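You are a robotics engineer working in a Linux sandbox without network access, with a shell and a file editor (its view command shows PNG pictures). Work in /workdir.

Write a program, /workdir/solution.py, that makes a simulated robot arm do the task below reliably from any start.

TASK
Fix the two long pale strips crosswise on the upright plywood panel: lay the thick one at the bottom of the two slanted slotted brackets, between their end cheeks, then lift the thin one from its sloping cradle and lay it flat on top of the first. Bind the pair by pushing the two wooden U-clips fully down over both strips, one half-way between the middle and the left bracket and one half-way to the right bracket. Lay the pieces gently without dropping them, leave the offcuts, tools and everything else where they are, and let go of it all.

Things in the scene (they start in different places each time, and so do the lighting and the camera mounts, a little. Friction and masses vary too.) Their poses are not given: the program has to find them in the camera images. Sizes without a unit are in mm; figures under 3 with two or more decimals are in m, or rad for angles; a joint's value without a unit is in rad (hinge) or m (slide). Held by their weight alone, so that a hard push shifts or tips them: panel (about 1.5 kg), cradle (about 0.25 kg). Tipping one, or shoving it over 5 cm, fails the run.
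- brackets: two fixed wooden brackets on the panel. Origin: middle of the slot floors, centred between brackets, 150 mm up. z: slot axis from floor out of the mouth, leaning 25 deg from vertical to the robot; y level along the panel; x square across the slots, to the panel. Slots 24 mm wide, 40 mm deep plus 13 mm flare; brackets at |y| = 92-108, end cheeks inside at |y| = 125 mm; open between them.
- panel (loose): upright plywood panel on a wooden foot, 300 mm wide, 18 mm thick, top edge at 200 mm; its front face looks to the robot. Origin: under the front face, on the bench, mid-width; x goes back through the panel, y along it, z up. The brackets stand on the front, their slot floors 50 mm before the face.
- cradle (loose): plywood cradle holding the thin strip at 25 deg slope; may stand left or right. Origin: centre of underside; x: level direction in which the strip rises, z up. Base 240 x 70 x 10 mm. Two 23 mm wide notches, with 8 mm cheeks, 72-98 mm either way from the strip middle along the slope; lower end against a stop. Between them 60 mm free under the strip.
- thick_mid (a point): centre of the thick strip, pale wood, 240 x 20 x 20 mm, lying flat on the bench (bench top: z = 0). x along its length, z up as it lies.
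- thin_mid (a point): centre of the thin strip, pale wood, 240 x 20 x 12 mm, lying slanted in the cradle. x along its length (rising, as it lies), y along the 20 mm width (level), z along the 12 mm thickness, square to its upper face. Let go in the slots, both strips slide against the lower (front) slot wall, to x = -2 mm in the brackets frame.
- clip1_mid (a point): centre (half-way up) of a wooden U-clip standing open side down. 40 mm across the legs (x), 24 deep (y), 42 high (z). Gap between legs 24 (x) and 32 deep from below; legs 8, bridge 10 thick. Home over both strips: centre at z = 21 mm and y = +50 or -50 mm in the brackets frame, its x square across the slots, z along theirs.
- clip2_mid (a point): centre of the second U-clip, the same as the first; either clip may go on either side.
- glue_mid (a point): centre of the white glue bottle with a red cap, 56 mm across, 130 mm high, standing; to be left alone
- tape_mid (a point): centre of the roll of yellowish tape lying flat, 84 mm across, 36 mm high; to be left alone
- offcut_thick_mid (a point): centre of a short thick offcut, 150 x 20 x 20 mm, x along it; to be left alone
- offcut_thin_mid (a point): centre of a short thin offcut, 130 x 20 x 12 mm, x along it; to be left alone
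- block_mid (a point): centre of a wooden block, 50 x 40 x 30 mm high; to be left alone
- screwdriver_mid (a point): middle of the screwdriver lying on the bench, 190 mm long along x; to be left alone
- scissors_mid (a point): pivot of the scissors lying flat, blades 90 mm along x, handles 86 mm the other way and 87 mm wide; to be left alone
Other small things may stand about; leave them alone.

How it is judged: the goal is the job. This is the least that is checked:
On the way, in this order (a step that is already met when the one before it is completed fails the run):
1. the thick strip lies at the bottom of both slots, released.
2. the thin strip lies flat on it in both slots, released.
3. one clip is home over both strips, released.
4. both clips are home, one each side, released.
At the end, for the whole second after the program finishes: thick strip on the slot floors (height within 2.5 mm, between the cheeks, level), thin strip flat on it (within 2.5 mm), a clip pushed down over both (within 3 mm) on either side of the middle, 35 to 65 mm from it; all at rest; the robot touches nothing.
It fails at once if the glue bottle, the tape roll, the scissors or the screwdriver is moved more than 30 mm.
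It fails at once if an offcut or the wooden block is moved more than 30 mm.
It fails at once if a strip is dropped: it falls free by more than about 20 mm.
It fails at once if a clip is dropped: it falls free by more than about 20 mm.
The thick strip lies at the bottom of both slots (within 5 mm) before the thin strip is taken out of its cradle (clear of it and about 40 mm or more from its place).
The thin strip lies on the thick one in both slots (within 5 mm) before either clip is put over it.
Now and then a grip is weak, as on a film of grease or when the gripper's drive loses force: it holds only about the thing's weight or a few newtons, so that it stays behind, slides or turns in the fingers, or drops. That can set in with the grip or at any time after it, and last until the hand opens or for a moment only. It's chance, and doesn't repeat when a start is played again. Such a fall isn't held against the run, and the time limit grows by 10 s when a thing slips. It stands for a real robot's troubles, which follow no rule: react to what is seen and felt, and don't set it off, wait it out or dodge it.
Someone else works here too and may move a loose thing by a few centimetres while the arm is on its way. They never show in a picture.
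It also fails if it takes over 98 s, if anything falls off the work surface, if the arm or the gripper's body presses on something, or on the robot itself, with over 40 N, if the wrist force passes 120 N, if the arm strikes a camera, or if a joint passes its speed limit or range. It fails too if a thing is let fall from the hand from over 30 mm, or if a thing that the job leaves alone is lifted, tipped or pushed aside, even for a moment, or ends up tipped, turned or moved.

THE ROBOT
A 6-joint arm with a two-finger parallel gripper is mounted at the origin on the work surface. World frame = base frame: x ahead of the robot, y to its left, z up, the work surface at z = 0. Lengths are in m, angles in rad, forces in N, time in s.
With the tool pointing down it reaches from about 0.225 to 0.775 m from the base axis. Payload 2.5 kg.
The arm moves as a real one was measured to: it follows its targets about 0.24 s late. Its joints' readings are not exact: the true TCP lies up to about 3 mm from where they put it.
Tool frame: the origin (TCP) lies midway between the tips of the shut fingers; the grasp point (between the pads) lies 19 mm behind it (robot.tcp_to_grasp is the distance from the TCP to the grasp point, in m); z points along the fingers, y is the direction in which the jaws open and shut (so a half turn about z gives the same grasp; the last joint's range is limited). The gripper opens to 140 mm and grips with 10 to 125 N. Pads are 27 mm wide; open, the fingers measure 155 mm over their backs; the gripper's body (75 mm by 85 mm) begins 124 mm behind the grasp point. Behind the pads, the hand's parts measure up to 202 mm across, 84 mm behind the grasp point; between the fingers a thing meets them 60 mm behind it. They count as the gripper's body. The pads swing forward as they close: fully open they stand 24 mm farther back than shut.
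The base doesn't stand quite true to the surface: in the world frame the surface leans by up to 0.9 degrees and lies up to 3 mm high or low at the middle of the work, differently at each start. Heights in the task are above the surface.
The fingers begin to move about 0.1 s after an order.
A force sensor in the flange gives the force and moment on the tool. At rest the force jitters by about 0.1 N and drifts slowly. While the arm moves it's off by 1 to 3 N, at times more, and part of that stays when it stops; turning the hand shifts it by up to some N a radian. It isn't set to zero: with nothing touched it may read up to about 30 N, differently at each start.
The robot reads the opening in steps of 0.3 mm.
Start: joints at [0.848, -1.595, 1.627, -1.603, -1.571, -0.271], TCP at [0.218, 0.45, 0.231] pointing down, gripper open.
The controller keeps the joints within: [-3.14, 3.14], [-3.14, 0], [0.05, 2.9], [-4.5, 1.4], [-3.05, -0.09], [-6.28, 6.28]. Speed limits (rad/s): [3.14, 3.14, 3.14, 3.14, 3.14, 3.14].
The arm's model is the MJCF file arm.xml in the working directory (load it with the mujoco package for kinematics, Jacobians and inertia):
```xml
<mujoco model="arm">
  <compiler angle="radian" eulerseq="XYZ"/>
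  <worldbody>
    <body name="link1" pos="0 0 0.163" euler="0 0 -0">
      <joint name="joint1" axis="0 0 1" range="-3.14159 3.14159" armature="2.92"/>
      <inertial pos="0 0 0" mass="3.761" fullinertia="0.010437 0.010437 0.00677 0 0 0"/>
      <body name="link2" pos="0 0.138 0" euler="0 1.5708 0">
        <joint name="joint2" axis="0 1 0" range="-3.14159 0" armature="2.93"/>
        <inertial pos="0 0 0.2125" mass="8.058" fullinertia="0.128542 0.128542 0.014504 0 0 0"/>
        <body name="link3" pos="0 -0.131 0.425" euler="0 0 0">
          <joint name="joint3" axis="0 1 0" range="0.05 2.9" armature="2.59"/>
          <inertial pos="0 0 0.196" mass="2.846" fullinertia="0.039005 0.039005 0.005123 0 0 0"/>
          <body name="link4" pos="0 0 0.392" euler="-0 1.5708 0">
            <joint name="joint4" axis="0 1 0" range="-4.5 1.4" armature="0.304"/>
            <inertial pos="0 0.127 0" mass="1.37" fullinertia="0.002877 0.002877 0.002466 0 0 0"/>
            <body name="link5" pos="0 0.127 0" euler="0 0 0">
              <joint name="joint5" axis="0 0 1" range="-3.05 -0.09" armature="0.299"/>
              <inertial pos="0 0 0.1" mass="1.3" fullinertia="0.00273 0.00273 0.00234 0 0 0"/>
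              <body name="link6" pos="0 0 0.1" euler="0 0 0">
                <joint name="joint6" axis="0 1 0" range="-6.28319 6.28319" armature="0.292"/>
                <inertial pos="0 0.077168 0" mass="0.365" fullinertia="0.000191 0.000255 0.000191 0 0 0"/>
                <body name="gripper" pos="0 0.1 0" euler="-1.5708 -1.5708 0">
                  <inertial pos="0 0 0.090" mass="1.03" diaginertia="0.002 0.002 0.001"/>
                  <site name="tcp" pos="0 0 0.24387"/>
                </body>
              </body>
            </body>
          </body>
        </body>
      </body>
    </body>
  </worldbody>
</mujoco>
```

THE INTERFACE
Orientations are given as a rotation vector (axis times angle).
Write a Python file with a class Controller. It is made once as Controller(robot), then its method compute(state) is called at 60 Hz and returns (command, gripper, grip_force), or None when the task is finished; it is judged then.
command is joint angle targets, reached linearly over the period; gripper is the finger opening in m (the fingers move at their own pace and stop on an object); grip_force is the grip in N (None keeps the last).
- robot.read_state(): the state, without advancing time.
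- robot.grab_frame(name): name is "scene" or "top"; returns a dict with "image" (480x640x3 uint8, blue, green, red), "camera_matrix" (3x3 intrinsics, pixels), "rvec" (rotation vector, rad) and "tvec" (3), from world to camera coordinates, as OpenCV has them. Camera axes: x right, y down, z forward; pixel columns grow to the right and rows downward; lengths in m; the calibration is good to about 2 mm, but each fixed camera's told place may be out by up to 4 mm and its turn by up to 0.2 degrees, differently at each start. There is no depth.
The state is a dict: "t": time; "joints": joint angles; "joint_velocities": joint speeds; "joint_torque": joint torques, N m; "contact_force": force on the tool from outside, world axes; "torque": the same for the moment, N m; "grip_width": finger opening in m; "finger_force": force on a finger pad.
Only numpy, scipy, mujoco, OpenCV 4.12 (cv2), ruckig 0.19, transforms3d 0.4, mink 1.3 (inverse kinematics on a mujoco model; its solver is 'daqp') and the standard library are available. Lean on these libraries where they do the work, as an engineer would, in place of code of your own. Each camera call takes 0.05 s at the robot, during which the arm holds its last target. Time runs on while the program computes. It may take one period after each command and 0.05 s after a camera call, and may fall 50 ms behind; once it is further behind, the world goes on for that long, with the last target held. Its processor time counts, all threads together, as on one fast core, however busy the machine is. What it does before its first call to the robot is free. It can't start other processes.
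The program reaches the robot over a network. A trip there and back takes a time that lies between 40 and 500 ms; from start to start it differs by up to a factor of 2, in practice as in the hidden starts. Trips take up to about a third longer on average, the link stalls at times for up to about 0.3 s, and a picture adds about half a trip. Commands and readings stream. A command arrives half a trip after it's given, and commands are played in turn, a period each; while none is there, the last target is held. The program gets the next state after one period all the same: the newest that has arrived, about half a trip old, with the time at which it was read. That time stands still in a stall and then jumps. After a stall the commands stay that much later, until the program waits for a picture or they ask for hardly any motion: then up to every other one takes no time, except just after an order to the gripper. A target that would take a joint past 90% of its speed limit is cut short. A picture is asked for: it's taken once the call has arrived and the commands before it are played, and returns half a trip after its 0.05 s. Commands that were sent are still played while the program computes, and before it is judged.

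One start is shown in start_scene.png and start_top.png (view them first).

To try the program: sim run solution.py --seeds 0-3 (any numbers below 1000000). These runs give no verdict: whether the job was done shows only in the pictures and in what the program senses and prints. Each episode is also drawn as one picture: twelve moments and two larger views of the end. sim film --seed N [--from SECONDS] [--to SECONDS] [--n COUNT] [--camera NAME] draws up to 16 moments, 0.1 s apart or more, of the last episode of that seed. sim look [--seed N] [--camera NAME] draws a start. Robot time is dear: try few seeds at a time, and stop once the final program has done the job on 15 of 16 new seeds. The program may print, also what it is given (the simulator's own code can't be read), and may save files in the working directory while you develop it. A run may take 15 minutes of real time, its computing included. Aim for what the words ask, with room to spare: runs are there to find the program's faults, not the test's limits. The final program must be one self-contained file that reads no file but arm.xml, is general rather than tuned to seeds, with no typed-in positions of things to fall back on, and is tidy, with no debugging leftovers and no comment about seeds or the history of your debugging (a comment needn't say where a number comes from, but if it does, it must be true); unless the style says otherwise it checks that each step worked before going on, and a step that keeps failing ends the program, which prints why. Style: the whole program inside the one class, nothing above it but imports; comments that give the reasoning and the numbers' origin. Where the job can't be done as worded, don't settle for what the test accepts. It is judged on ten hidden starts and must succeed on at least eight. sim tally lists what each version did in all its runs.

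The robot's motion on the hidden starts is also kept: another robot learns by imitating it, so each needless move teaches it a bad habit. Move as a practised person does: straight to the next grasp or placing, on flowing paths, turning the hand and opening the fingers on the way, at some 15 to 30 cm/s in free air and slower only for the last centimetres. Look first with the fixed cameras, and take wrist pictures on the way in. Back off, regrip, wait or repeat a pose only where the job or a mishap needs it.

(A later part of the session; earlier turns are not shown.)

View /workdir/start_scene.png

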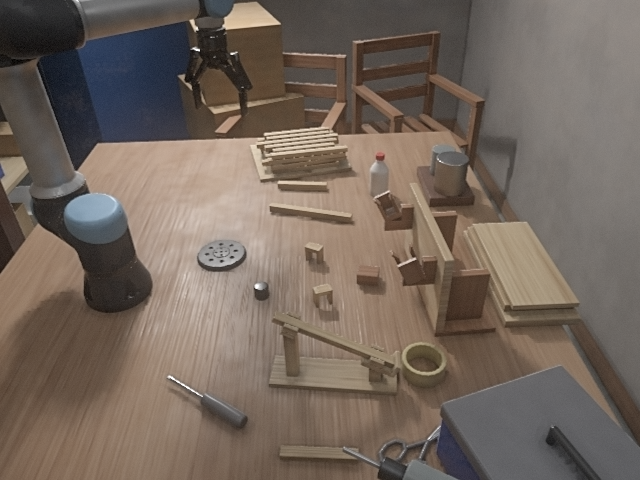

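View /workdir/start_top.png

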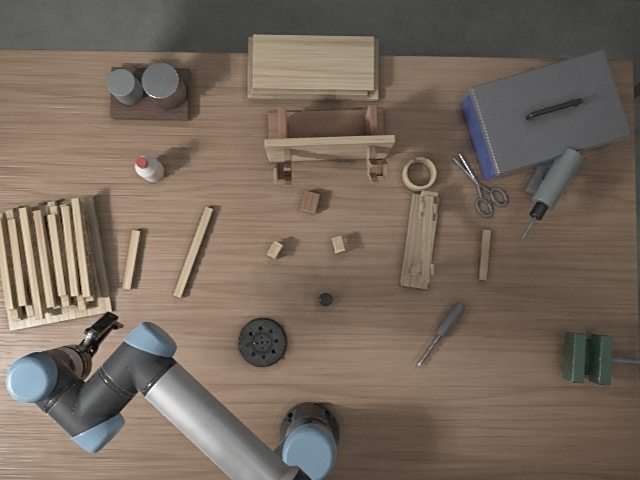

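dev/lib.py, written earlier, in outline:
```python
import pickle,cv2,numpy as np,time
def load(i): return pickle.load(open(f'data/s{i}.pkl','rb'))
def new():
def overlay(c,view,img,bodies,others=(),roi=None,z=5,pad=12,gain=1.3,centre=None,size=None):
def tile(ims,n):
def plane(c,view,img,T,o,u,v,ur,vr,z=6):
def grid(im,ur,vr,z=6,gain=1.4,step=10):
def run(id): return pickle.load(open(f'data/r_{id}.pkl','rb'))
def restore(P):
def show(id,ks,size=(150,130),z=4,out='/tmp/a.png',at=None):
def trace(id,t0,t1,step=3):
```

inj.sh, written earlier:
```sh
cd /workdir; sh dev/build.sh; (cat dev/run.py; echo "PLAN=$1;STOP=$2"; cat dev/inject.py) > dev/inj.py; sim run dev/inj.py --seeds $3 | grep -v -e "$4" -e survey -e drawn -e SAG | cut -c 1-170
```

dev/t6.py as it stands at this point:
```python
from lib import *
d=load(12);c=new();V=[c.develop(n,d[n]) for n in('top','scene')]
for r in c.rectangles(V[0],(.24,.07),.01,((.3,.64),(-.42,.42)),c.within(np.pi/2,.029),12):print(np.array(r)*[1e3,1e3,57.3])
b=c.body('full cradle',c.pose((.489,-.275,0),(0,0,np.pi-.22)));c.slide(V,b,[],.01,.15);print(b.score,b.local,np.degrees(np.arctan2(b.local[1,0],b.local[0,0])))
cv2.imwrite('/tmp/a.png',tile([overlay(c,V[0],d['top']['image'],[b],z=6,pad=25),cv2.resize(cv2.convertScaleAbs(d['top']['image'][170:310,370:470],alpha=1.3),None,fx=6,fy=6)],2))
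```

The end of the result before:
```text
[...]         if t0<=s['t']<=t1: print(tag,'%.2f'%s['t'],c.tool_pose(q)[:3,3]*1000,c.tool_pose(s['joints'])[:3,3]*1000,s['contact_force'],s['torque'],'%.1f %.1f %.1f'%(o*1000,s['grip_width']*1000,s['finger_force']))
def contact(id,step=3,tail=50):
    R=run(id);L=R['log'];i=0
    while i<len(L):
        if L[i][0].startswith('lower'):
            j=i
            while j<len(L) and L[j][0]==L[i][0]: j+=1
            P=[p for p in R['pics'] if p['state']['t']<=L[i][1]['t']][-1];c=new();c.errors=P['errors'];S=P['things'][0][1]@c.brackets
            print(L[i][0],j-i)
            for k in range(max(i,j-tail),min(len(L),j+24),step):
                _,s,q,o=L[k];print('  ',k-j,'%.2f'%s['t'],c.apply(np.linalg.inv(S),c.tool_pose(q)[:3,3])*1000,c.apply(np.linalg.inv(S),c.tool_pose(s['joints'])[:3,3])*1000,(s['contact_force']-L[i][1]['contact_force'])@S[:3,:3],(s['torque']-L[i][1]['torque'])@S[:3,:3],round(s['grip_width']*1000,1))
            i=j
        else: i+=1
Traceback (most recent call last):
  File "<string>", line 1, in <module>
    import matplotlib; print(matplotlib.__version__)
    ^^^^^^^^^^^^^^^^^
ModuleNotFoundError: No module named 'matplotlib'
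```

```bash
cd /workdir/dev && cat > sp.py <<'E'
from lib import *
import sys
ims=[]
for id in sys.argv[1:]:
    L=run(id)['log'];c=new()
    t=np.array([l[1]['t'] for l in L]);P=np.array([c.tool_pose(np.array(l[1]['joints']))[:3,3] for l in L])
    k=np.r_[True,np.diff(t)>1e-6];t,P=t[k],P[k];g=np.array([l[1]['grip_width'] for l in L])[k]
    v=np.linalg.norm(P[4:]-P[:-4],axis=1)/(t[4:]-t[:-4])
    im=np.full((260,1600,3),255,'uint8')
    for y in (0.15,.3): cv2.line(im,(0,int(250-y*700)),(1600,int(250-y*700)),(200,200,200))
    for s in range(0,40,2): cv2.putText(im,str(s),(s*40,12),0,.4,(0,0,0))
    cv2.polylines(im,[np.c_[t[2:-2]*40,250-v*700].astype(int)],0,(0,0,255))
    cv2.polylines(im,[np.c_[t*40,250-P[:,2]*700].astype(int)],0,(255,0,0))
    cv2.polylines(im,[np.c_[t*40,250-g*1400].astype(int)],0,(0,150,0))
    ims.append(im);print('path',np.linalg.norm(np.diff(P,axis=0),axis=1).sum(),'still',np.sum(np.diff(t)[2:-1][v<0.005]))
cv2.imwrite('/tmp/a.png',np.vstack(ims))
E
python sp.py 104266 144713 070107
```

View /tmp/a.png

```text
path 3.683003136598193 still 3.8915
path 3.325351778619816 still 3.8333000000000066
path 3.2142185837419133 still 3.949800000000006
```

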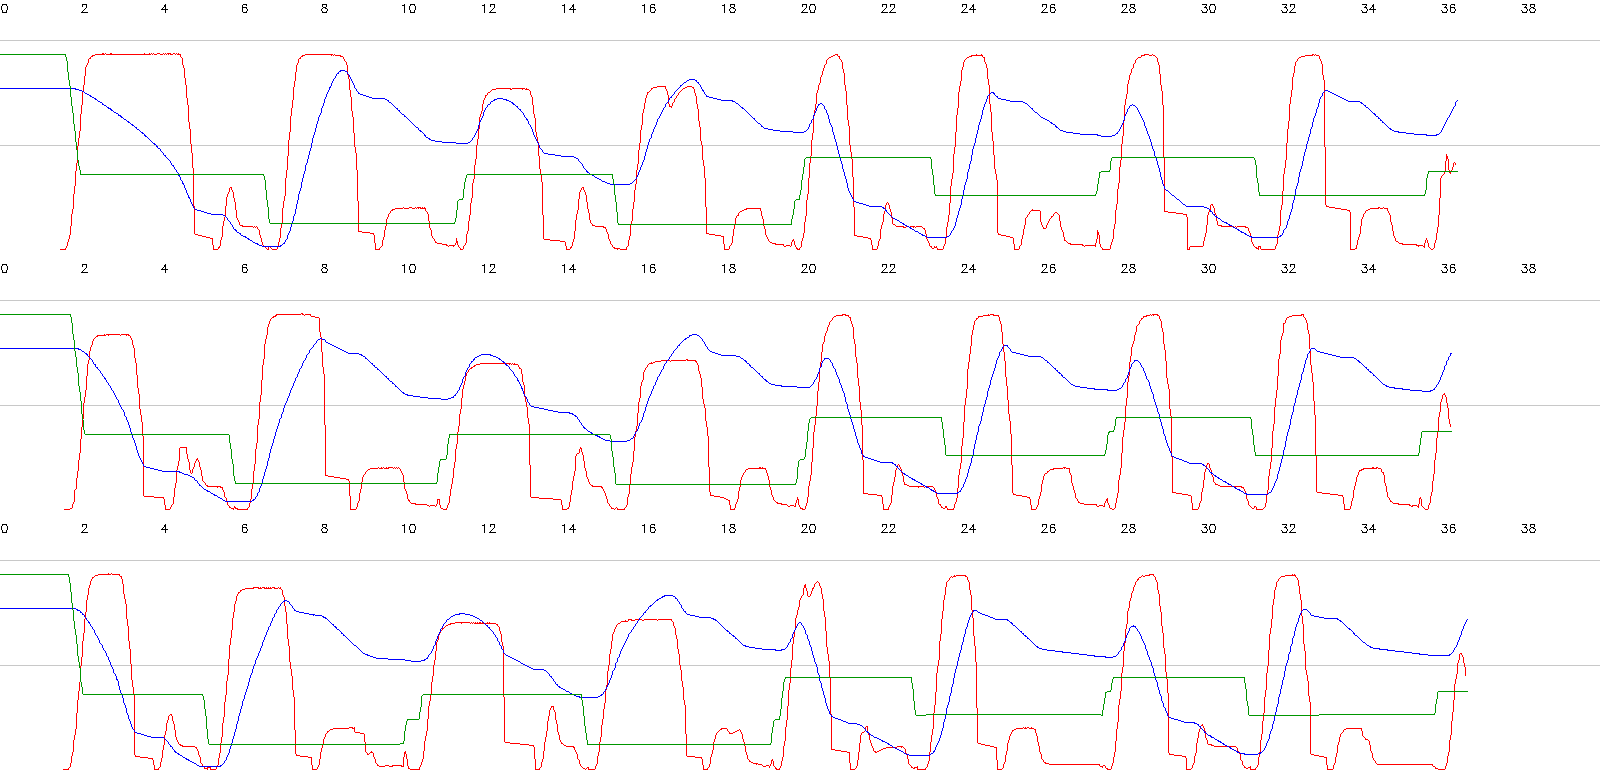

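```bash
cd /workdir && cat dev/inj.sh; ls dev; tail -30 dev/inj.py
```

```text
cd /workdir; sh dev/build.sh; (cat dev/run.py; echo "PLAN=$1;STOP=$2"; cat dev/inject.py) > dev/inj.py; sim run dev/inj.py --seeds $3 | grep -v -e "$4" -e survey -e drawn -e SAG | cut -c 1-170
arm.xml
build.sh
cap.py
data
e1.py
exp1.py
head.py
inj.py
inj.sh
inject.py
job.py
lib.py
mot.py
run.py
see.py
sp.py
t1.py
t10.py
t2.py
t3.py
t4.py
t5.py
t6.py
t7.py
t8.py
t9.py
vis.py
wrap.py
        if s.grip.cost: s.say('grip cost %.1f'%s.grip.cost,s.grip.new_top,s.grip.pose[:3,2])
        s._tag='carry '+p.kind
    def recover(s,p):
        s.say('RECOVER from',s._tag);s._tag='recover';yield from super().recover(p)
    def lower(s,goal,up):
        p=s.held;s._tag='lower '+p.kind;n=len(s._log);r=yield from super().lower(goal,up)
        S=s.slots();L=s._log[n:]
        M=np.array([(l[1]['torque']-L[0][1]['torque'])@S[:3,:3] for l in L]);F=np.array([(l[1]['contact_force']-L[0][1]['contact_force'])@S[:3,:3] for l in L])
        k=max(5,len(L)-15)
        s.say('   lower',r,'gap %.1f'%((s.tool_pose(s.state['joints'])-goal)[:3,3]@up*1000),'My %.2f..%.2f'%(M[:k,1].min(),M[:k,1].max()),'Fz %.1f %.1f'%(F[:k,2].max(),F[-1,2]))
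        s._tag='after '+p.kind
        return r
PLAN={0:(.7,2.3),1:(.6,2.5)};STOP=2

_Logged=Controller
class Controller(_Logged):
    _t0=None
    def compute(s,state):
        r=super().compute(state)
        if r is None: return r
        if not hasattr(s,'_plan'): s._plan={k:np.random.default_rng().uniform(*v) for k,v in PLAN.items()}
        for k,d in list(s._plan.items()):
            if s.held is s.pieces[k]:
                if s._t0 is None: s._t0=state['t']
                if state['t']>s._t0+d:
                    if state['t']>s._t0+d+.15: del s._plan[k];s._t0=None;s.say('INJECTED %.1f'%d)
                    return r[0],s.grip.width+.008,r[2]
        if s.held is None: s._t0=None
        if STOP and all(p.done for p in s.pieces[:STOP]) and s.pieces[STOP-1].checked: s.dump();return None
        return r
```

```bash
cd /workdir && sh dev/inj.sh "{1:(.5,2.6),3:(.4,1.6)}" 0 30-33 "pick thick\|carry thick\|pick clip cpu\|carry clip cpu"
```

```text
seed 30: ran (43.98 s, 2.52 s of it while the program computed)
  peaks (forces smoothed over 0.04 s; joint_speed as a share of its limit): {'wrist_N': 24.06, 'joint_speed': 0.35}
  printed:
    log 802855
    11.7    lower True gap 2.2 My 0.00..0.08 Fz 2.0 3.1
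    14.5 #3 pick thin cpu0.19 pan 0.41/0.69 0.00/0.72 d [ 2.  -0.5  1.7] [-0.2  0.   0.1] | thick 0.63 [ 0.1 -1.4  0.1]
    18.9 #4 carry thin cpu0.07 pan 0.38/0.69 0.46/0.61 d [-2.   0.   1.3] [ 0.  -0.2  0. ] | thick 0.60 [ 0.1 -1.8  0.3]
    18.9 INJECTED 2.5
    20.7    lower True gap -0.8 My -0.14..0.03 Fz 2.6 6.4
    28.3    lower True gap -0.7 My 0.00..0.16 Fz 1.5 6.9
    The clip slipped out of the fingers.
    33.0 RECOVER from carry clip
    33.6 #8 seek clip False True cpu0.07 0.65 [ 463.5 -103.3   21.6] up [0. 0. 1.] flat True done False
    38.8 INJECTED 1.6
    40.7    lower True gap 0.1 My 0.00..0.30 Fz 0.5 2.4
    42.5 #11 after clip cpu0.07 pan 0.43/0.70 0.23/0.64 d [ 1.4 -0.6 -0.6] [1.6 0.1 0.7] | clip 0.73 [-1.5  0.2 -0.2] | clip 0.64 [-1.2  0.  -0. ]
seed 31: ran (60.37 s, 3.78 s of it while the program computed)
  peaks (forces smoothed over 0.04 s; joint_speed as a share of its limit): {'wrist_N': 22.09, 'joint_speed': 0.51}; upsets: ['thick_strip was moved 18 mm at 2.7 s']
  printed:
    log 747362
    10.2    lower True gap 0.2 My 0.00..0.06 Fz 1.0 2.1
    13.6 #3 pick thin cpu0.18 pan 0.46/0.68 0.00/0.56 d [ 1.   1.  -0.1] [ 0.1 -0.1  0.2] | thick 0.77 [ 0.2 -0.4 -0.1]
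    17.8 #4 carry thin cpu0.07 pan 0.42/0.71 0.43/0.68 d [ 0.1 -0.1 -1. ] [-0.  -0.1  0. ] | thick 0.61 [0.1 0.  0. ]
    17.9 INJECTED 2.4
    19.5    lower True gap 0.2 My -0.08..0.15 Fz 1.7 4.3
    27.4    lower True gap -0.7 My 0.00..0.11 Fz 1.4 0.9
    32.4 INJECTED 1.1
    The clip slipped out of the fingers.
    32.8 RECOVER from carry clip
    33.5 #8 seek clip False False cpu0.07 0.60 [462.  -66.5  20.6] up [0. 0. 1.] flat True done False
    35.8 #9 seek clip True True cpu0.67 0.69 [ 652.9 -153.    15.2] up [ 0.  1. -0.] flat True done False
    40.5 grip cost 4.6 [0. 0. 1.] [ 0.4  0.6 -0.7]
    The clip slipped out of the fingers.
    41.5 RECOVER from carry clip
    42.1 #11 seek clip False True cpu0.08 0.72 [ 632.9 -182.    14.6] up [ 0.  1. -0.] flat True done False
    44.8 grip cost 4.6 [0. 0. 1.] [ 0.4  0.6 -0.7]
    48.7    lower True gap 0.6 My -0.03..0.02 Fz 0.6 2.5
    57.6    lower True gap -6.7 My 0.00..0.41 Fz 1.1 0.8
    58.9 #15 after clip cpu0.08 pan 0.48/0.70 0.35/0.59 d [-2.5 -0.2 -1.4] [3.1 0.2 1.4] | clip 0.75 [-1.1 -1.   0.4] | clip 0.59 [-2.9 -0.3 -0.1]
seed 32: ran (25.19 s, 5.84 s of it while the program computed)
  peaks (forces smoothed over 0.04 s; joint_speed as a share of its limit): {'wrist_N': 13.56, 'joint_speed': 0.52}
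  printed:
    log 734590
    10.1    lower True gap 3.4 My 0.00..0.13 Fz 0.7 3.6
    13.1 #3 pick thin cpu0.19 pan 0.45/0.68 0.00/0.55 d [ 4.3 -2.9  1.2] [ 0.  -0.1  0. ] | thick 0.76 [ 0.2 -0.  -0. ]
    The thin strip slipped out of the fingers.
    15.5 RECOVER from carry thin
    16.2 #4 seek thin False False cpu0.07 0.55 [ 483.6 -287.2  102.6] up [0.4 0.  0.9] flat False done False
    18.4 #5 seek thin True False cpu1.71 0.55 [ 483.6 -287.2  102.6] up [0.4 0.  0.9] flat False done False
    21.3 #6 seek thin True False cpu1.73 0.55 [ 483.6 -287.2  102.6] up [0.4 0.  0.9] flat False done False
    Giving up: the thin strip can't be found.
seed 33: stopped at 61.00 s: the force at the wrist passed 120 N (61.0 s, 3.66 s of it while the program computed)
  peaks (forces smoothed over 0.04 s; joint_speed as a share of its limit): {'wrist_N': 123.71, 'joint_speed': 0.59}; upsets: ['thick_strip was moved 18 mm at 3.0 s']
  printed:
    log 830586
    10.4    lower True gap 1.0 My 0.00..0.10 Fz 0.0 -0.3
    13.4 #3 pick thin cpu0.17 pan 0.38/0.67 0.00/0.67 d [1.6 0.3 0.3] [-0. -0. -0.] | thick 0.77 [ 0.5  0.  -0.2]
    17.7 #4 carry thin cpu0.07 pan 0.34/0.68 0.34/0.66 d [-0.7 -0.1 -0.8] [-0.  0.  0.] | thick 0.66 [ 0.2 -0.2 -0. ]
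    17.8 INJECTED 2.3
    19.4    lower True gap 0.9 My -0.38..0.04 Fz 2.7 5.2
    27.1    lower True gap -0.5 My 0.00..0.14 Fz 1.5 3.1
    32.0 INJECTED 0.5
    The clip slipped out of the fingers.
    32.6 RECOVER from carry clip
    33.4 #8 seek clip False False cpu0.07 0.57 [444.  -98.3  20.6] up [-0. -0.  1.] flat True done False
    35.6 #9 seek clip True True cpu0.68 0.63 [487.1 -91.4  19.5] up [1. 0. 0.] flat True done False
    40.3 grip cost 4.6 [0. 0. 1.] [-0.4  0.6 -0.7]
    45.5    lower True gap -1.0 My -0.02..0.02 Fz 1.1 4.4
    55.6    lower False gap 28.0 My 0.00..0.04 Fz 1.0 45.5
    56.7 #13 after clip cpu0.21 pan 0.36/0.69 0.27/0.48 d [-1.4  0.  -1.2] [-0.   0.5 -0. ] | thin 0.82 [ 0.7 -0.2  0.5] | clip 0.65 [-1.3 -1.5  0.2]
    57.9 #14 after clip cpu0.07 pan 0.41/0.71 0.35/0.58 d [ 1.2 -0.  -1.1] [ 0.   0.5 -0. ] | thin 0.68 [ 0.9 -0.4  0.7] | clip 0.72 [-2.2 -1.5  0.5]
    58.8    lower False gap 29.7 My 0.00..0.10 Fz 0.0 51.8
    59.9 #15 after clip cpu0.06 pan 0.38/0.69 0.24/0.41 d [-0.3 -0.1 -2. ] [ 0.1 -0.1  0. ] | thin 0.66 [ 0.8 -0.4  0.8] | clip 0.58 [-1.3 -1.6 -0.1]
    60.9    lower False gap 23.1 My -0.02..0.02 Fz 1.8 82.3
4 run
```

```bash
cd /workdir && sim film --seed 32 --from 14 --to 18.5 --n 12 --camera scene; cd dev; python - <<'E'
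from lib import *
trace('734590',14.0,15.8,3)
show('734590',[3,4,5],size=(200,150),z=3,at=3)
E
```

View /tmp/a.png

```text
picture: /workdir/pics/part_2_32.png
pick thin strip 14.01 [ 486.59 -288.07  108.58] [ 490.39 -288.72  117.11] [ 5.15 -1.56 10.18] [-0.33 -1.01  0.03] 54.0 53.9 0.0
pick thin strip 14.06 [ 485.92 -287.94  107.08] [ 489.35 -288.52  114.8 ] [ 5.17 -1.93  9.46] [-0.32 -1.    0.02] 54.0 53.9 0.0
pick thin strip 14.10 [ 485.24 -287.81  105.58] [ 488.71 -288.43  113.33] [ 4.7  -2.45 10.57] [-0.34 -1.01  0.03] 54.0 53.9 0.0
pick thin strip 14.15 [ 484.56 -287.69  104.08] [ 487.99 -288.32  111.7 ] [ 4.   -2.05  9.59] [-0.33 -1.    0.03] 54.0 53.9 0.0
pick thin strip 14.20 [ 483.88 -287.56  102.58] [ 487.3  -288.2   110.14] [ 4.28 -1.19 10.43] [-0.33 -1.01  0.03] 54.0 53.9 0.0
pick thin strip 14.26 [ 483.22 -287.44  101.13] [ 486.5  -288.05  108.37] [ 4.25 -2.17 10.39] [-0.33 -1.01  0.04] 54.0 53.9 0.0
pick thin strip 14.31 [ 482.76 -287.35  100.12] [ 485.83 -287.93  106.88] [ 4.51 -1.89  9.73] [-0.34 -1.01  0.03] 54.0 53.9 0.0
pick thin strip 14.36 [ 482.63 -287.33   99.82] [ 485.16 -287.81  105.38] [ 4.58 -2.14  9.88] [-0.34 -1.02  0.03] 54.0 53.9 0.0
pick thin strip 14.41 [ 482.62 -287.32   99.81] [ 484.47 -287.68  103.89] [ 4.45 -2.01  9.93] [-0.32 -1.01  0.03] 0.0 53.9 0.0
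pick thin strip 14.46 [ 482.62 -287.32   99.81] [ 483.82 -287.55  102.44] [ 4.33 -1.94  9.91] [-0.34 -1.02  0.02] 0.0 53.9 0.0
pick thin strip 14.50 [ 482.62 -287.32   99.81] [ 483.34 -287.44  101.42] [ 4.43 -1.37 10.04] [-0.33 -1.01  0.04] 0.0 53.9 0.0
pick thin strip 14.55 [ 482.62 -287.32   99.81] [ 482.99 -287.38  100.65] [ 4.44 -1.52  9.97] [-0.33 -1.    0.04] 0.0 53.9 0.0
pick thin strip 14.60 [ 482.62 -287.32   99.81] [ 482.78 -287.34  100.23] [ 4.36 -1.41  9.77] [-0.34 -1.01  0.04] 0.0 53.9 0.0
pick thin strip 14.64 [ 482.62 -287.32   99.81] [ 482.72 -287.33  100.06] [ 4.31 -1.43  9.79] [-0.33 -1.    0.05] 0.0 48.1 0.0
pick thin strip 14.71 [ 482.62 -287.32   99.81] [ 482.67 -287.33   99.93] [ 4.37 -1.54  9.85] [-0.32 -1.02  0.03] 0.0 31.7 0.0
carry thin strip 14.76 [ 482.63 -287.32   99.82] [ 482.65 -287.37   99.89] [ 8.57 -1.27 21.21] [ 0.27 -0.46 -0.22] 0.0 19.4 8.6
carry thin strip 14.80 [ 482.7  -287.34   99.99] [ 482.75 -287.41  100.06] [ 4.77 -1.72  9.91] [-0.34 -1.01  0.04] 0.0 18.4 25.8
carry thin strip 14.86 [ 483.05 -287.4   100.74] [ 482.73 -287.41  100.03] [ 5.27 -1.9  12.35] [-0.28 -0.84  0.03] 0.0 18.4 26.0
carry thin strip 14.91 [ 483.85 -287.55  102.51] [ 482.73 -287.4   100.03] [ 5.16 -1.76 12.5 ] [-0.27 -0.84  0.04] 0.0 18.4 26.0
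carry thin strip 14.96 [ 485.2  -287.78  105.5 ] [ 482.74 -287.4   100.04] [ 4.87 -1.81  9.82] [-0.34 -1.08  0.04] 0.0 18.4 25.9
carry thin strip 15.00 [ 487.11 -288.04  109.72] [ 482.73 -287.36  100.06] [ 4.57 -1.66  9.22] [-0.38 -1.1   0.04] 0.0 18.4 25.8
carry thin strip 15.05 [ 489.58 -288.18  115.18] [ 482.85 -287.27  100.33] [ 4.6  -2.2   8.79] [-0.34 -1.1   0.02] 0.0 19.4 9.0
carry thin strip 15.10 [ 492.61 -287.92  121.87] [ 483.28 -287.35  101.34] [ 3.46 -1.79  9.13] [-0.3  -1.01  0.05] 0.0 19.7 5.1
carry thin strip 15.16 [ 496.15 -286.82  129.74] [ 484.33 -287.54  103.76] [ 4.13 -1.56  8.9 ] [-0.34 -1.01  0.04] 0.0 19.7 4.7
carry thin strip 15.20 [ 500.06 -284.34  138.44] [ 485.53 -287.74  106.42] [ 2.81 -1.04  8.81] [-0.35 -0.99  0.03] 0.0 19.7 4.2
carry thin strip 15.26 [ 504.05 -280.26  147.33] [ 487.84 -287.94  111.49] [ 3.69 -1.5  10.17] [-0.34 -1.01  0.04] 0.0 15.2 0.0
carry thin strip 15.31 [ 507.82 -274.81  155.73] [ 490.43 -287.87  117.14] [ 5.18 -1.56  8.68] [-0.35 -1.    0.05] 0.0 1.0 0.0
carry thin strip 15.35 [ 510.81 -269.31  162.4 ] [ 493.   -287.38  122.73] [ 4.63 -1.81  9.28] [-0.39 -1.04  0.05] 0.0 0.0 0.0
carry thin strip 15.41 [ 512.56 -265.62  166.29] [ 497.16 -285.54  131.63] [ 5.29 -1.94  9.18] [-0.4  -1.05  0.06] 0.0 0.0 0.0
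carry thin strip 15.46 [ 513.17 -264.25  167.64] [ 500.98 -282.58  139.89] [ 5.98 -3.65  9.41] [-0.4  -1.03  0.07] 0.0 0.0 0.0
carry thin strip 15.51 [ 513.22 -264.13  167.76] [ 504.76 -278.37  148.1 ] [ 4.1  -2.95 10.08] [-0.37 -1.    0.04] 0.0 0.0 0.0
recover 15.56 [ 513.22 -264.13  167.76] [ 508.06 -273.69  155.45] [ 4.35 -2.07 10.6 ] [-0.29 -0.91  0.  ] 12.0 0.0 0.0
recover 15.59 [ 513.22 -264.13  167.76] [ 509.78 -270.88  159.42] [ 4.73 -1.24 11.43] [-0.28 -0.87  0.01] 12.0 0.0 0.0
recover 15.65 [ 513.22 -264.13  167.76] [ 511.69 -267.45  164.06] [ 4.66 -1.37 10.34] [-0.29 -0.86 -0.02] 12.0 0.0 0.0
recover 15.70 [ 513.22 -264.13  167.76] [ 512.45 -265.9   165.97] [ 4.25 -1.64  8.86] [-0.33 -0.85  0.01] 12.0 0.0 0.0
recover 15.76 [ 513.22 -264.13  167.76] [ 512.84 -264.99  166.95] [ 4.49 -1.64  9.72] [-0.39 -0.87  0.02] 12.0 5.8 0.0
```

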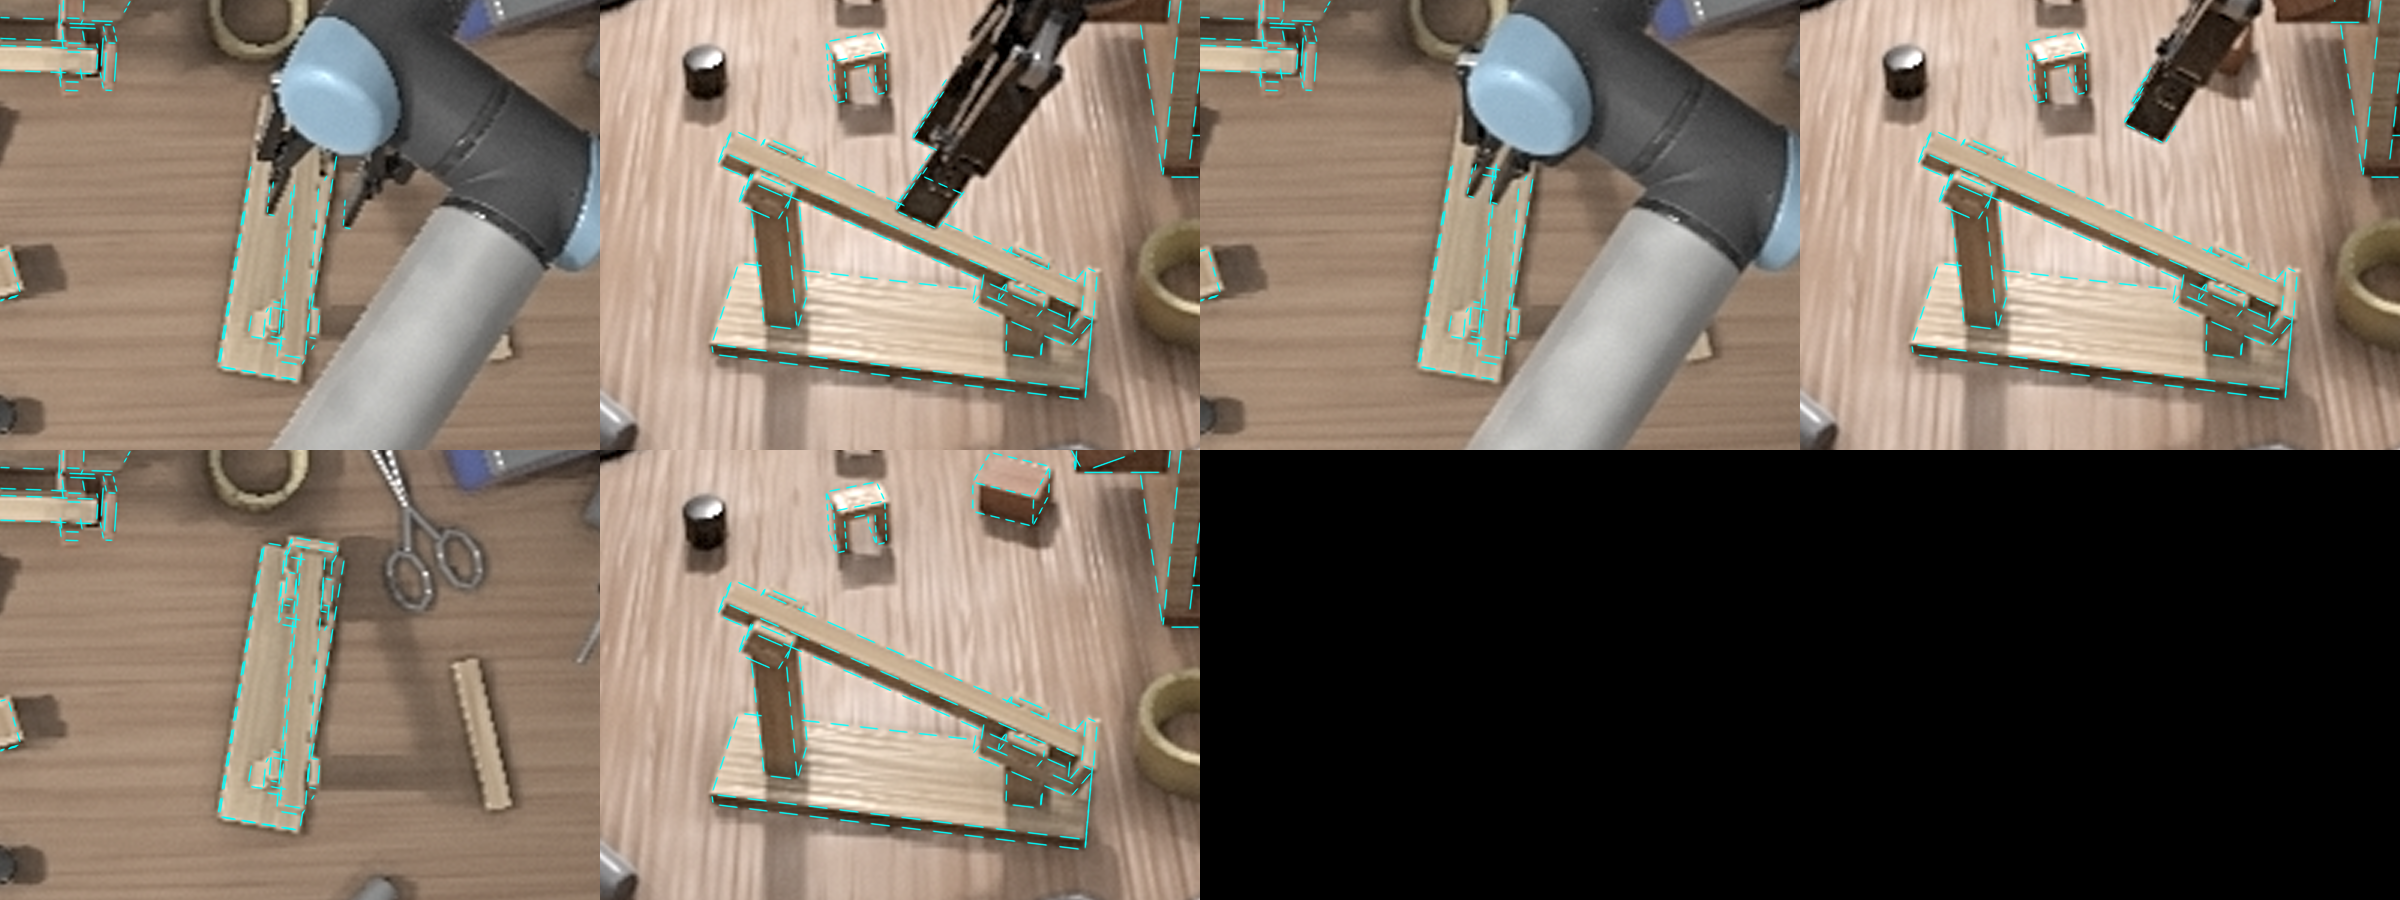

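```bash
cd /workdir/dev && cat > t11.py <<'E'
from lib import *
import glob
from copy import copy
res={}
for f in sorted(glob.glob('data/r_*.pkl')):
    R=pickle.load(open(f,'rb'));Ps=R['pics']
    if not Ps or 'things' not in Ps[0] or 'cov' not in Ps[0]: continue
    if any('INJ' in m for m in R['msg']) and '734590' not in f and 0: continue
    tags=[p['tag'] for p in Ps]
    for i,p in enumerate(Ps):
        if not p['tag'].startswith('pick') or i+1>=len(Ps): continue
        nx=Ps[i+1]
        if not(nx['tag'].startswith('carry') or nx['tag']=='seek'): continue
        c,B,V=restore(p);h=c.hand();tip=c.world(h)[:3,3]
        k=min(range(2,6),key=lambda k:np.linalg.norm(c.world(B[k])[:3,3]-tip))
        out=[]
        for P in (p,nx):
            c,B2,V=restore(P);h=c.hand()
            b=c.body(B[k].kind,np.linalg.inv(c.bench())@p['things'][k][1]);others=[h]+[x for j,x in enumerate(B2) if j!=k]
            if b.kind=='thin strip' and b.local[2,3]>.05:
                c.put(b,b.local,flat=False);c.search(V,b,others,c.lattice(*[c.within(.002,.002)]*3),np.zeros((1,3)))
            else: c.slide(V,b,others,.03,.3)
            c.fit(V,[b],others,learn=False);out+=[b.score,b.support]
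        res.setdefault(b.kind,[]).append((nx['tag'][:4],f[7:13],i,*np.round(out,2)))
for k,v in res.items():
    print(k)
    A=np.array([x[3:] for x in v if x[0]=='carr'])
    print(' present min',A[:,:2].min(0),np.percentile(A[:,:2],10,axis=0),'absent max',A[:,2:].max(0),np.percentile(A[:,2:],90,axis=0),'ratio max',(A[:,2:]/A[:,:2]).max(0),len(A))
    for x in v:
        if x[0]=='seek': print('   ',x[1],x[2],*x[3:])
E
python t11.py
```

```bash
cd /workdir/dev; python - <<'E'
from lib import *
R=run('830586');print('\n'.join(R['msg'][-14:]))
show('830586',[9,10,11,12,13,14],size=(110,90),z=4,at=5)
E
cp /tmp/a.png /tmp/b.png
```

View /tmp/b.png

```text
Traceback (most recent call last):
  File "/workdir/dev/t11.py", line 14, in <module>
    c,B,V=restore(p);h=c.hand();tip=c.world(h)[:3,3]
          ~~~~~~~^^^
  File "/workdir/dev/lib.py", line 42, in restore
    B=[c.body(k,np.linalg.inv(c.bench())@W) for k,W in P['things']]
       ~~~~~~^^^^^^^^^^^^^^^^^^^^^^^^^^^^^^
  File "<string>", line 188, in body
KeyError: 'thick'
```

```text
10.4    lower True gap 1.0 My 0.00..0.10 Fz 0.0 -0.3
13.4 #3 pick thin cpu0.17 pan 0.38/0.67 0.00/0.67 d [1.6 0.3 0.3] [-0. -0. -0.] | thick 0.77 [ 0.5  0.  -0.2]
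17.7 #4 carry thin cpu0.07 pan 0.34/0.68 0.34/0.66 d [-0.7 -0.1 -0.8] [-0.  0.  0.] | thick 0.66 [ 0.2 -0.2 -0. ]
17.8 INJECTED 2.3
19.4    lower True gap 0.9 My -0.38..0.04 Fz 2.7 5.2
21.5 #5 pick clip cpu0.08 pan 0.39/0.68 0.49/0.64 d [1.  0.9 0.2] [ 0. -0.  1.] | thick 0.77 [-0.5 -0.2 -0.2] | thin 0.84 [0.5 0.4 0.1]
25.2 #6 carry clip cpu0.07 pan 0.38/0.69 0.29/0.79 d [-0. -0.  0.] [0. 0. 0.] | thick 0.68 [-0.1  0.  -0.2] | thin 0.67 [1.  0.4 0.5]
27.1    lower True gap -0.5 My 0.00..0.14 Fz 1.5 3.1
29.5 #7 pick clip cpu0.08 pan 0.37/0.69 0.33/0.57 d [ 0.9  0.4 -0.1] [0.  0.  0.3] | thin 0.81 [0.7 0.4 0.6] | clip 0.73 [-1.2 -0.9  0.2]
32.0 INJECTED 0.5
32.3 SAG carry clip
32.6 RECOVER from carry clip
33.4 #8 seek clip False False cpu0.07 0.57 [444.  -98.3  20.6] up [-0. -0.  1.] flat True done False
35.6 #9 seek clip True True cpu0.68 0.63 [487.1 -91.4  19.5] up [1. 0. 0.] flat True done False
Traceback (most recent call last):
  File "<stdin>", line 3, in <module>
  File "/workdir/dev/lib.py", line 47, in show
    P=run(id)['pics'][k];c,B,V=restore(P);h=c.hand()
      ~~~~~~~~~~~~~~~^^^
IndexError: list index out of range
```

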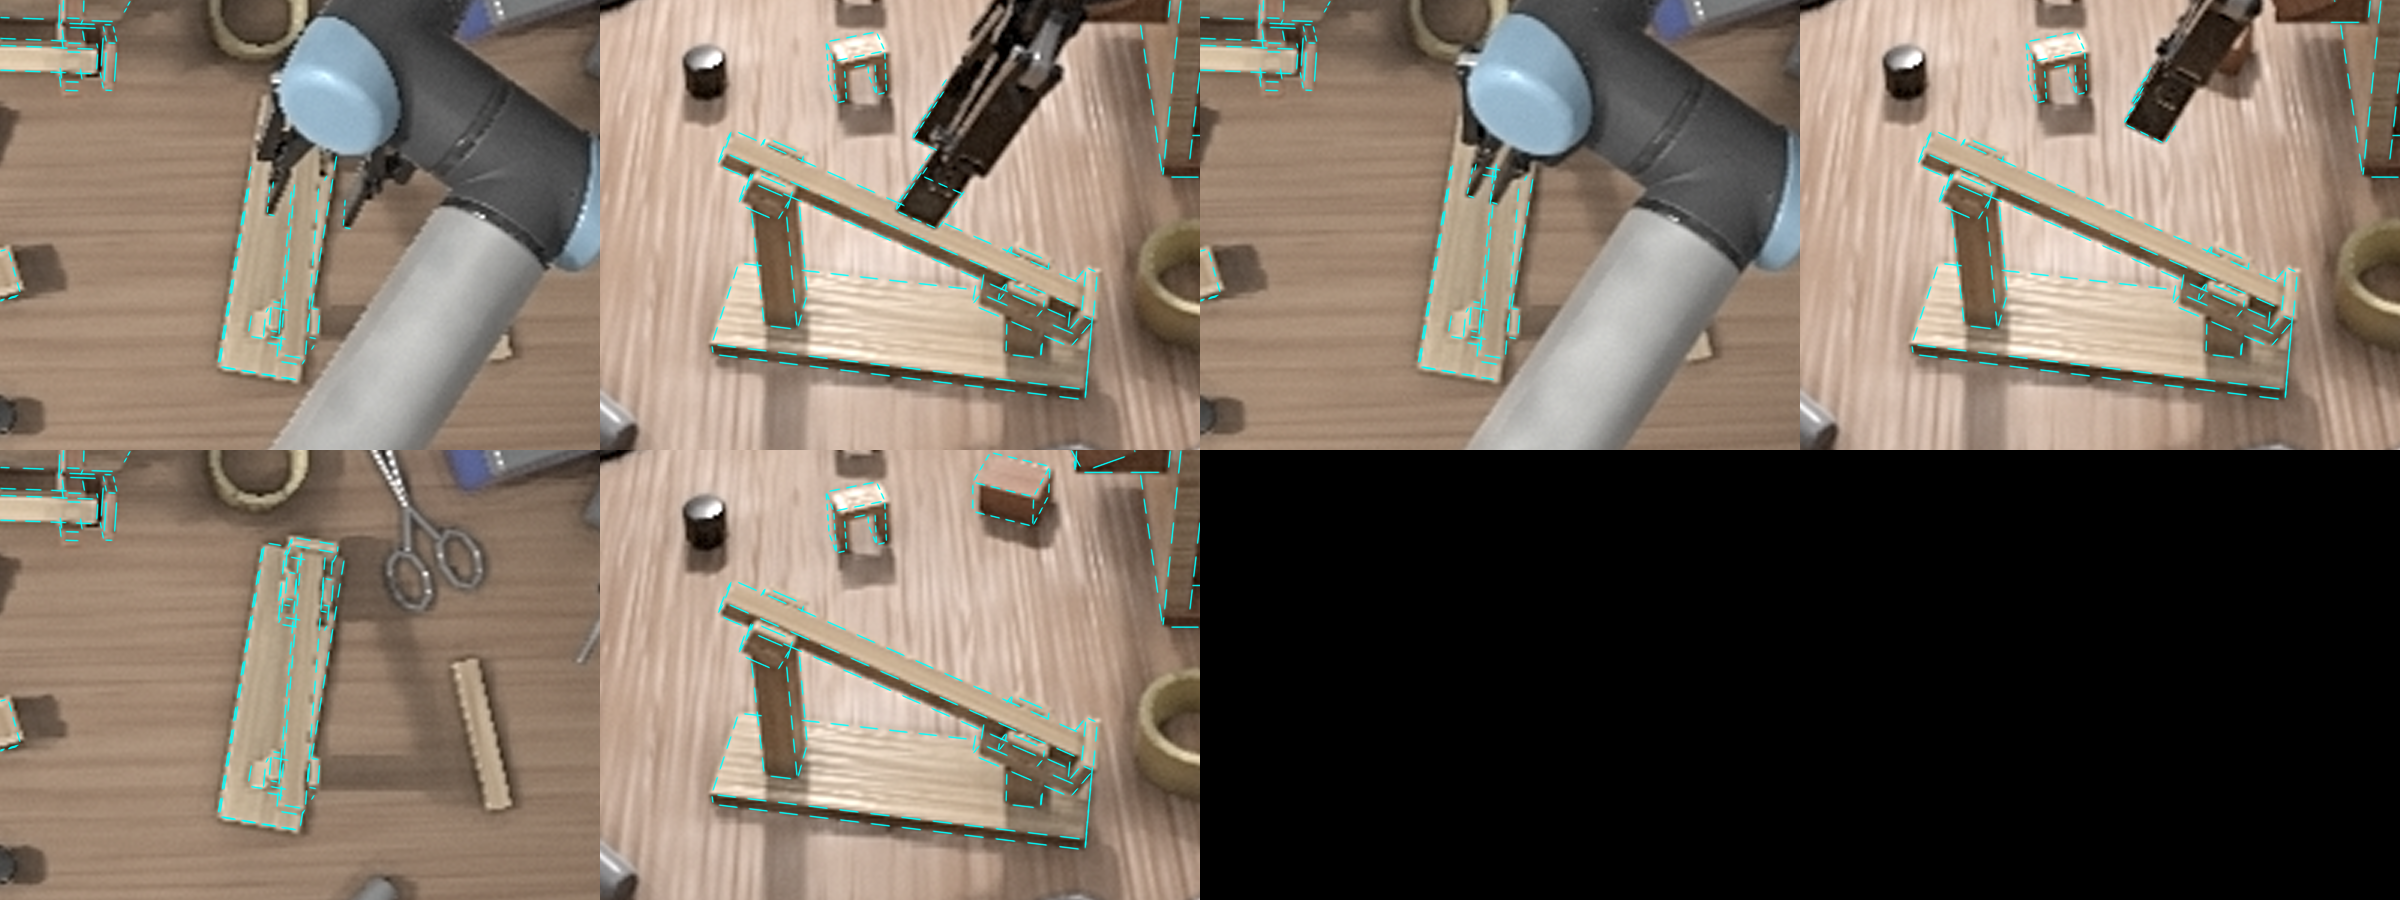

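```bash
cd /workdir/dev && sed -i "s/^    tags=.*/    if Ps[0]['things'][2][0]=='thick': continue/" t11.py && python t11.py; cd ..; sim film --seed 33 --from 40 --to 61 --n 16 --camera scene
```

```text
thick strip
 present min [0.56 0.65] [0.6  0.67] absent max [0.18 0.35] [0.14 0.19] ratio max [0.27 0.5 ] 37
    091398 1 0.76 0.71 0.08 0.04
    138299 1 0.63 0.72 0.65 0.78
    451796 1 0.62 0.7 0.11 0.06
    451796 4 0.71 0.72 0.71 0.7
    525959 1 0.58 0.65 0.06 0.07
    537208 1 0.67 0.66 0.09 0.08
    581075 1 0.61 0.72 0.13 0.09
    589316 1 0.65 0.71 0.08 0.05
    589322 1 0.6 0.64 0.08 0.05
thin strip
 present min [0.28 0.57] [0.35 0.62] absent max [0.12 0.4 ] [0.06 0.35] ratio max [0.18 0.62] 33
    091398 6 0.66 0.75 -0.01 0.22
    204807 3 0.39 0.64 0.38 0.65
    451796 12 0.24 0.44 0.13 0.47
    581075 6 0.39 0.71 0.03 0.34
    589316 6 0.33 0.58 0.0 0.21
    589322 6 0.36 0.7 0.03 0.32
    734590 3 0.28 0.53 0.28 0.57
clip
 present min [0.33 0.56] [0.41 0.61] absent max [0.2  0.43] [0.17 0.37] ratio max [0.58 0.71] 53
    004932 5 0.44 0.6 0.11 0.11
    036416 5 0.49 0.69 0.09 0.14
    137326 5 0.49 0.68 0.12 0.13
    138299 7 0.55 0.72 0.11 0.08
    138299 11 0.25 0.45 0.21 0.48
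    138299 17 0.4 0.6 0.1 0.14
    218574 13 0.57 0.74 0.13 0.26
    218574 16 0.59 0.76 0.6 0.76
    248715 5 0.48 0.65 0.16 0.34
    537208 10 0.51 0.74 0.54 0.76
    705859 5 0.55 0.74 0.51 0.73
    731035 5 0.6 0.84 0.58 0.79
    747362 7 0.45 0.6 0.17 0.34
    747362 10 0.32 0.71 0.56 0.72
    802855 7 0.52 0.62 0.5 0.65
    830586 7 0.35 0.57 0.21 0.24
picture: /workdir/pics/part_3_33.png
```

View /workdir/pics/part_3_33.png

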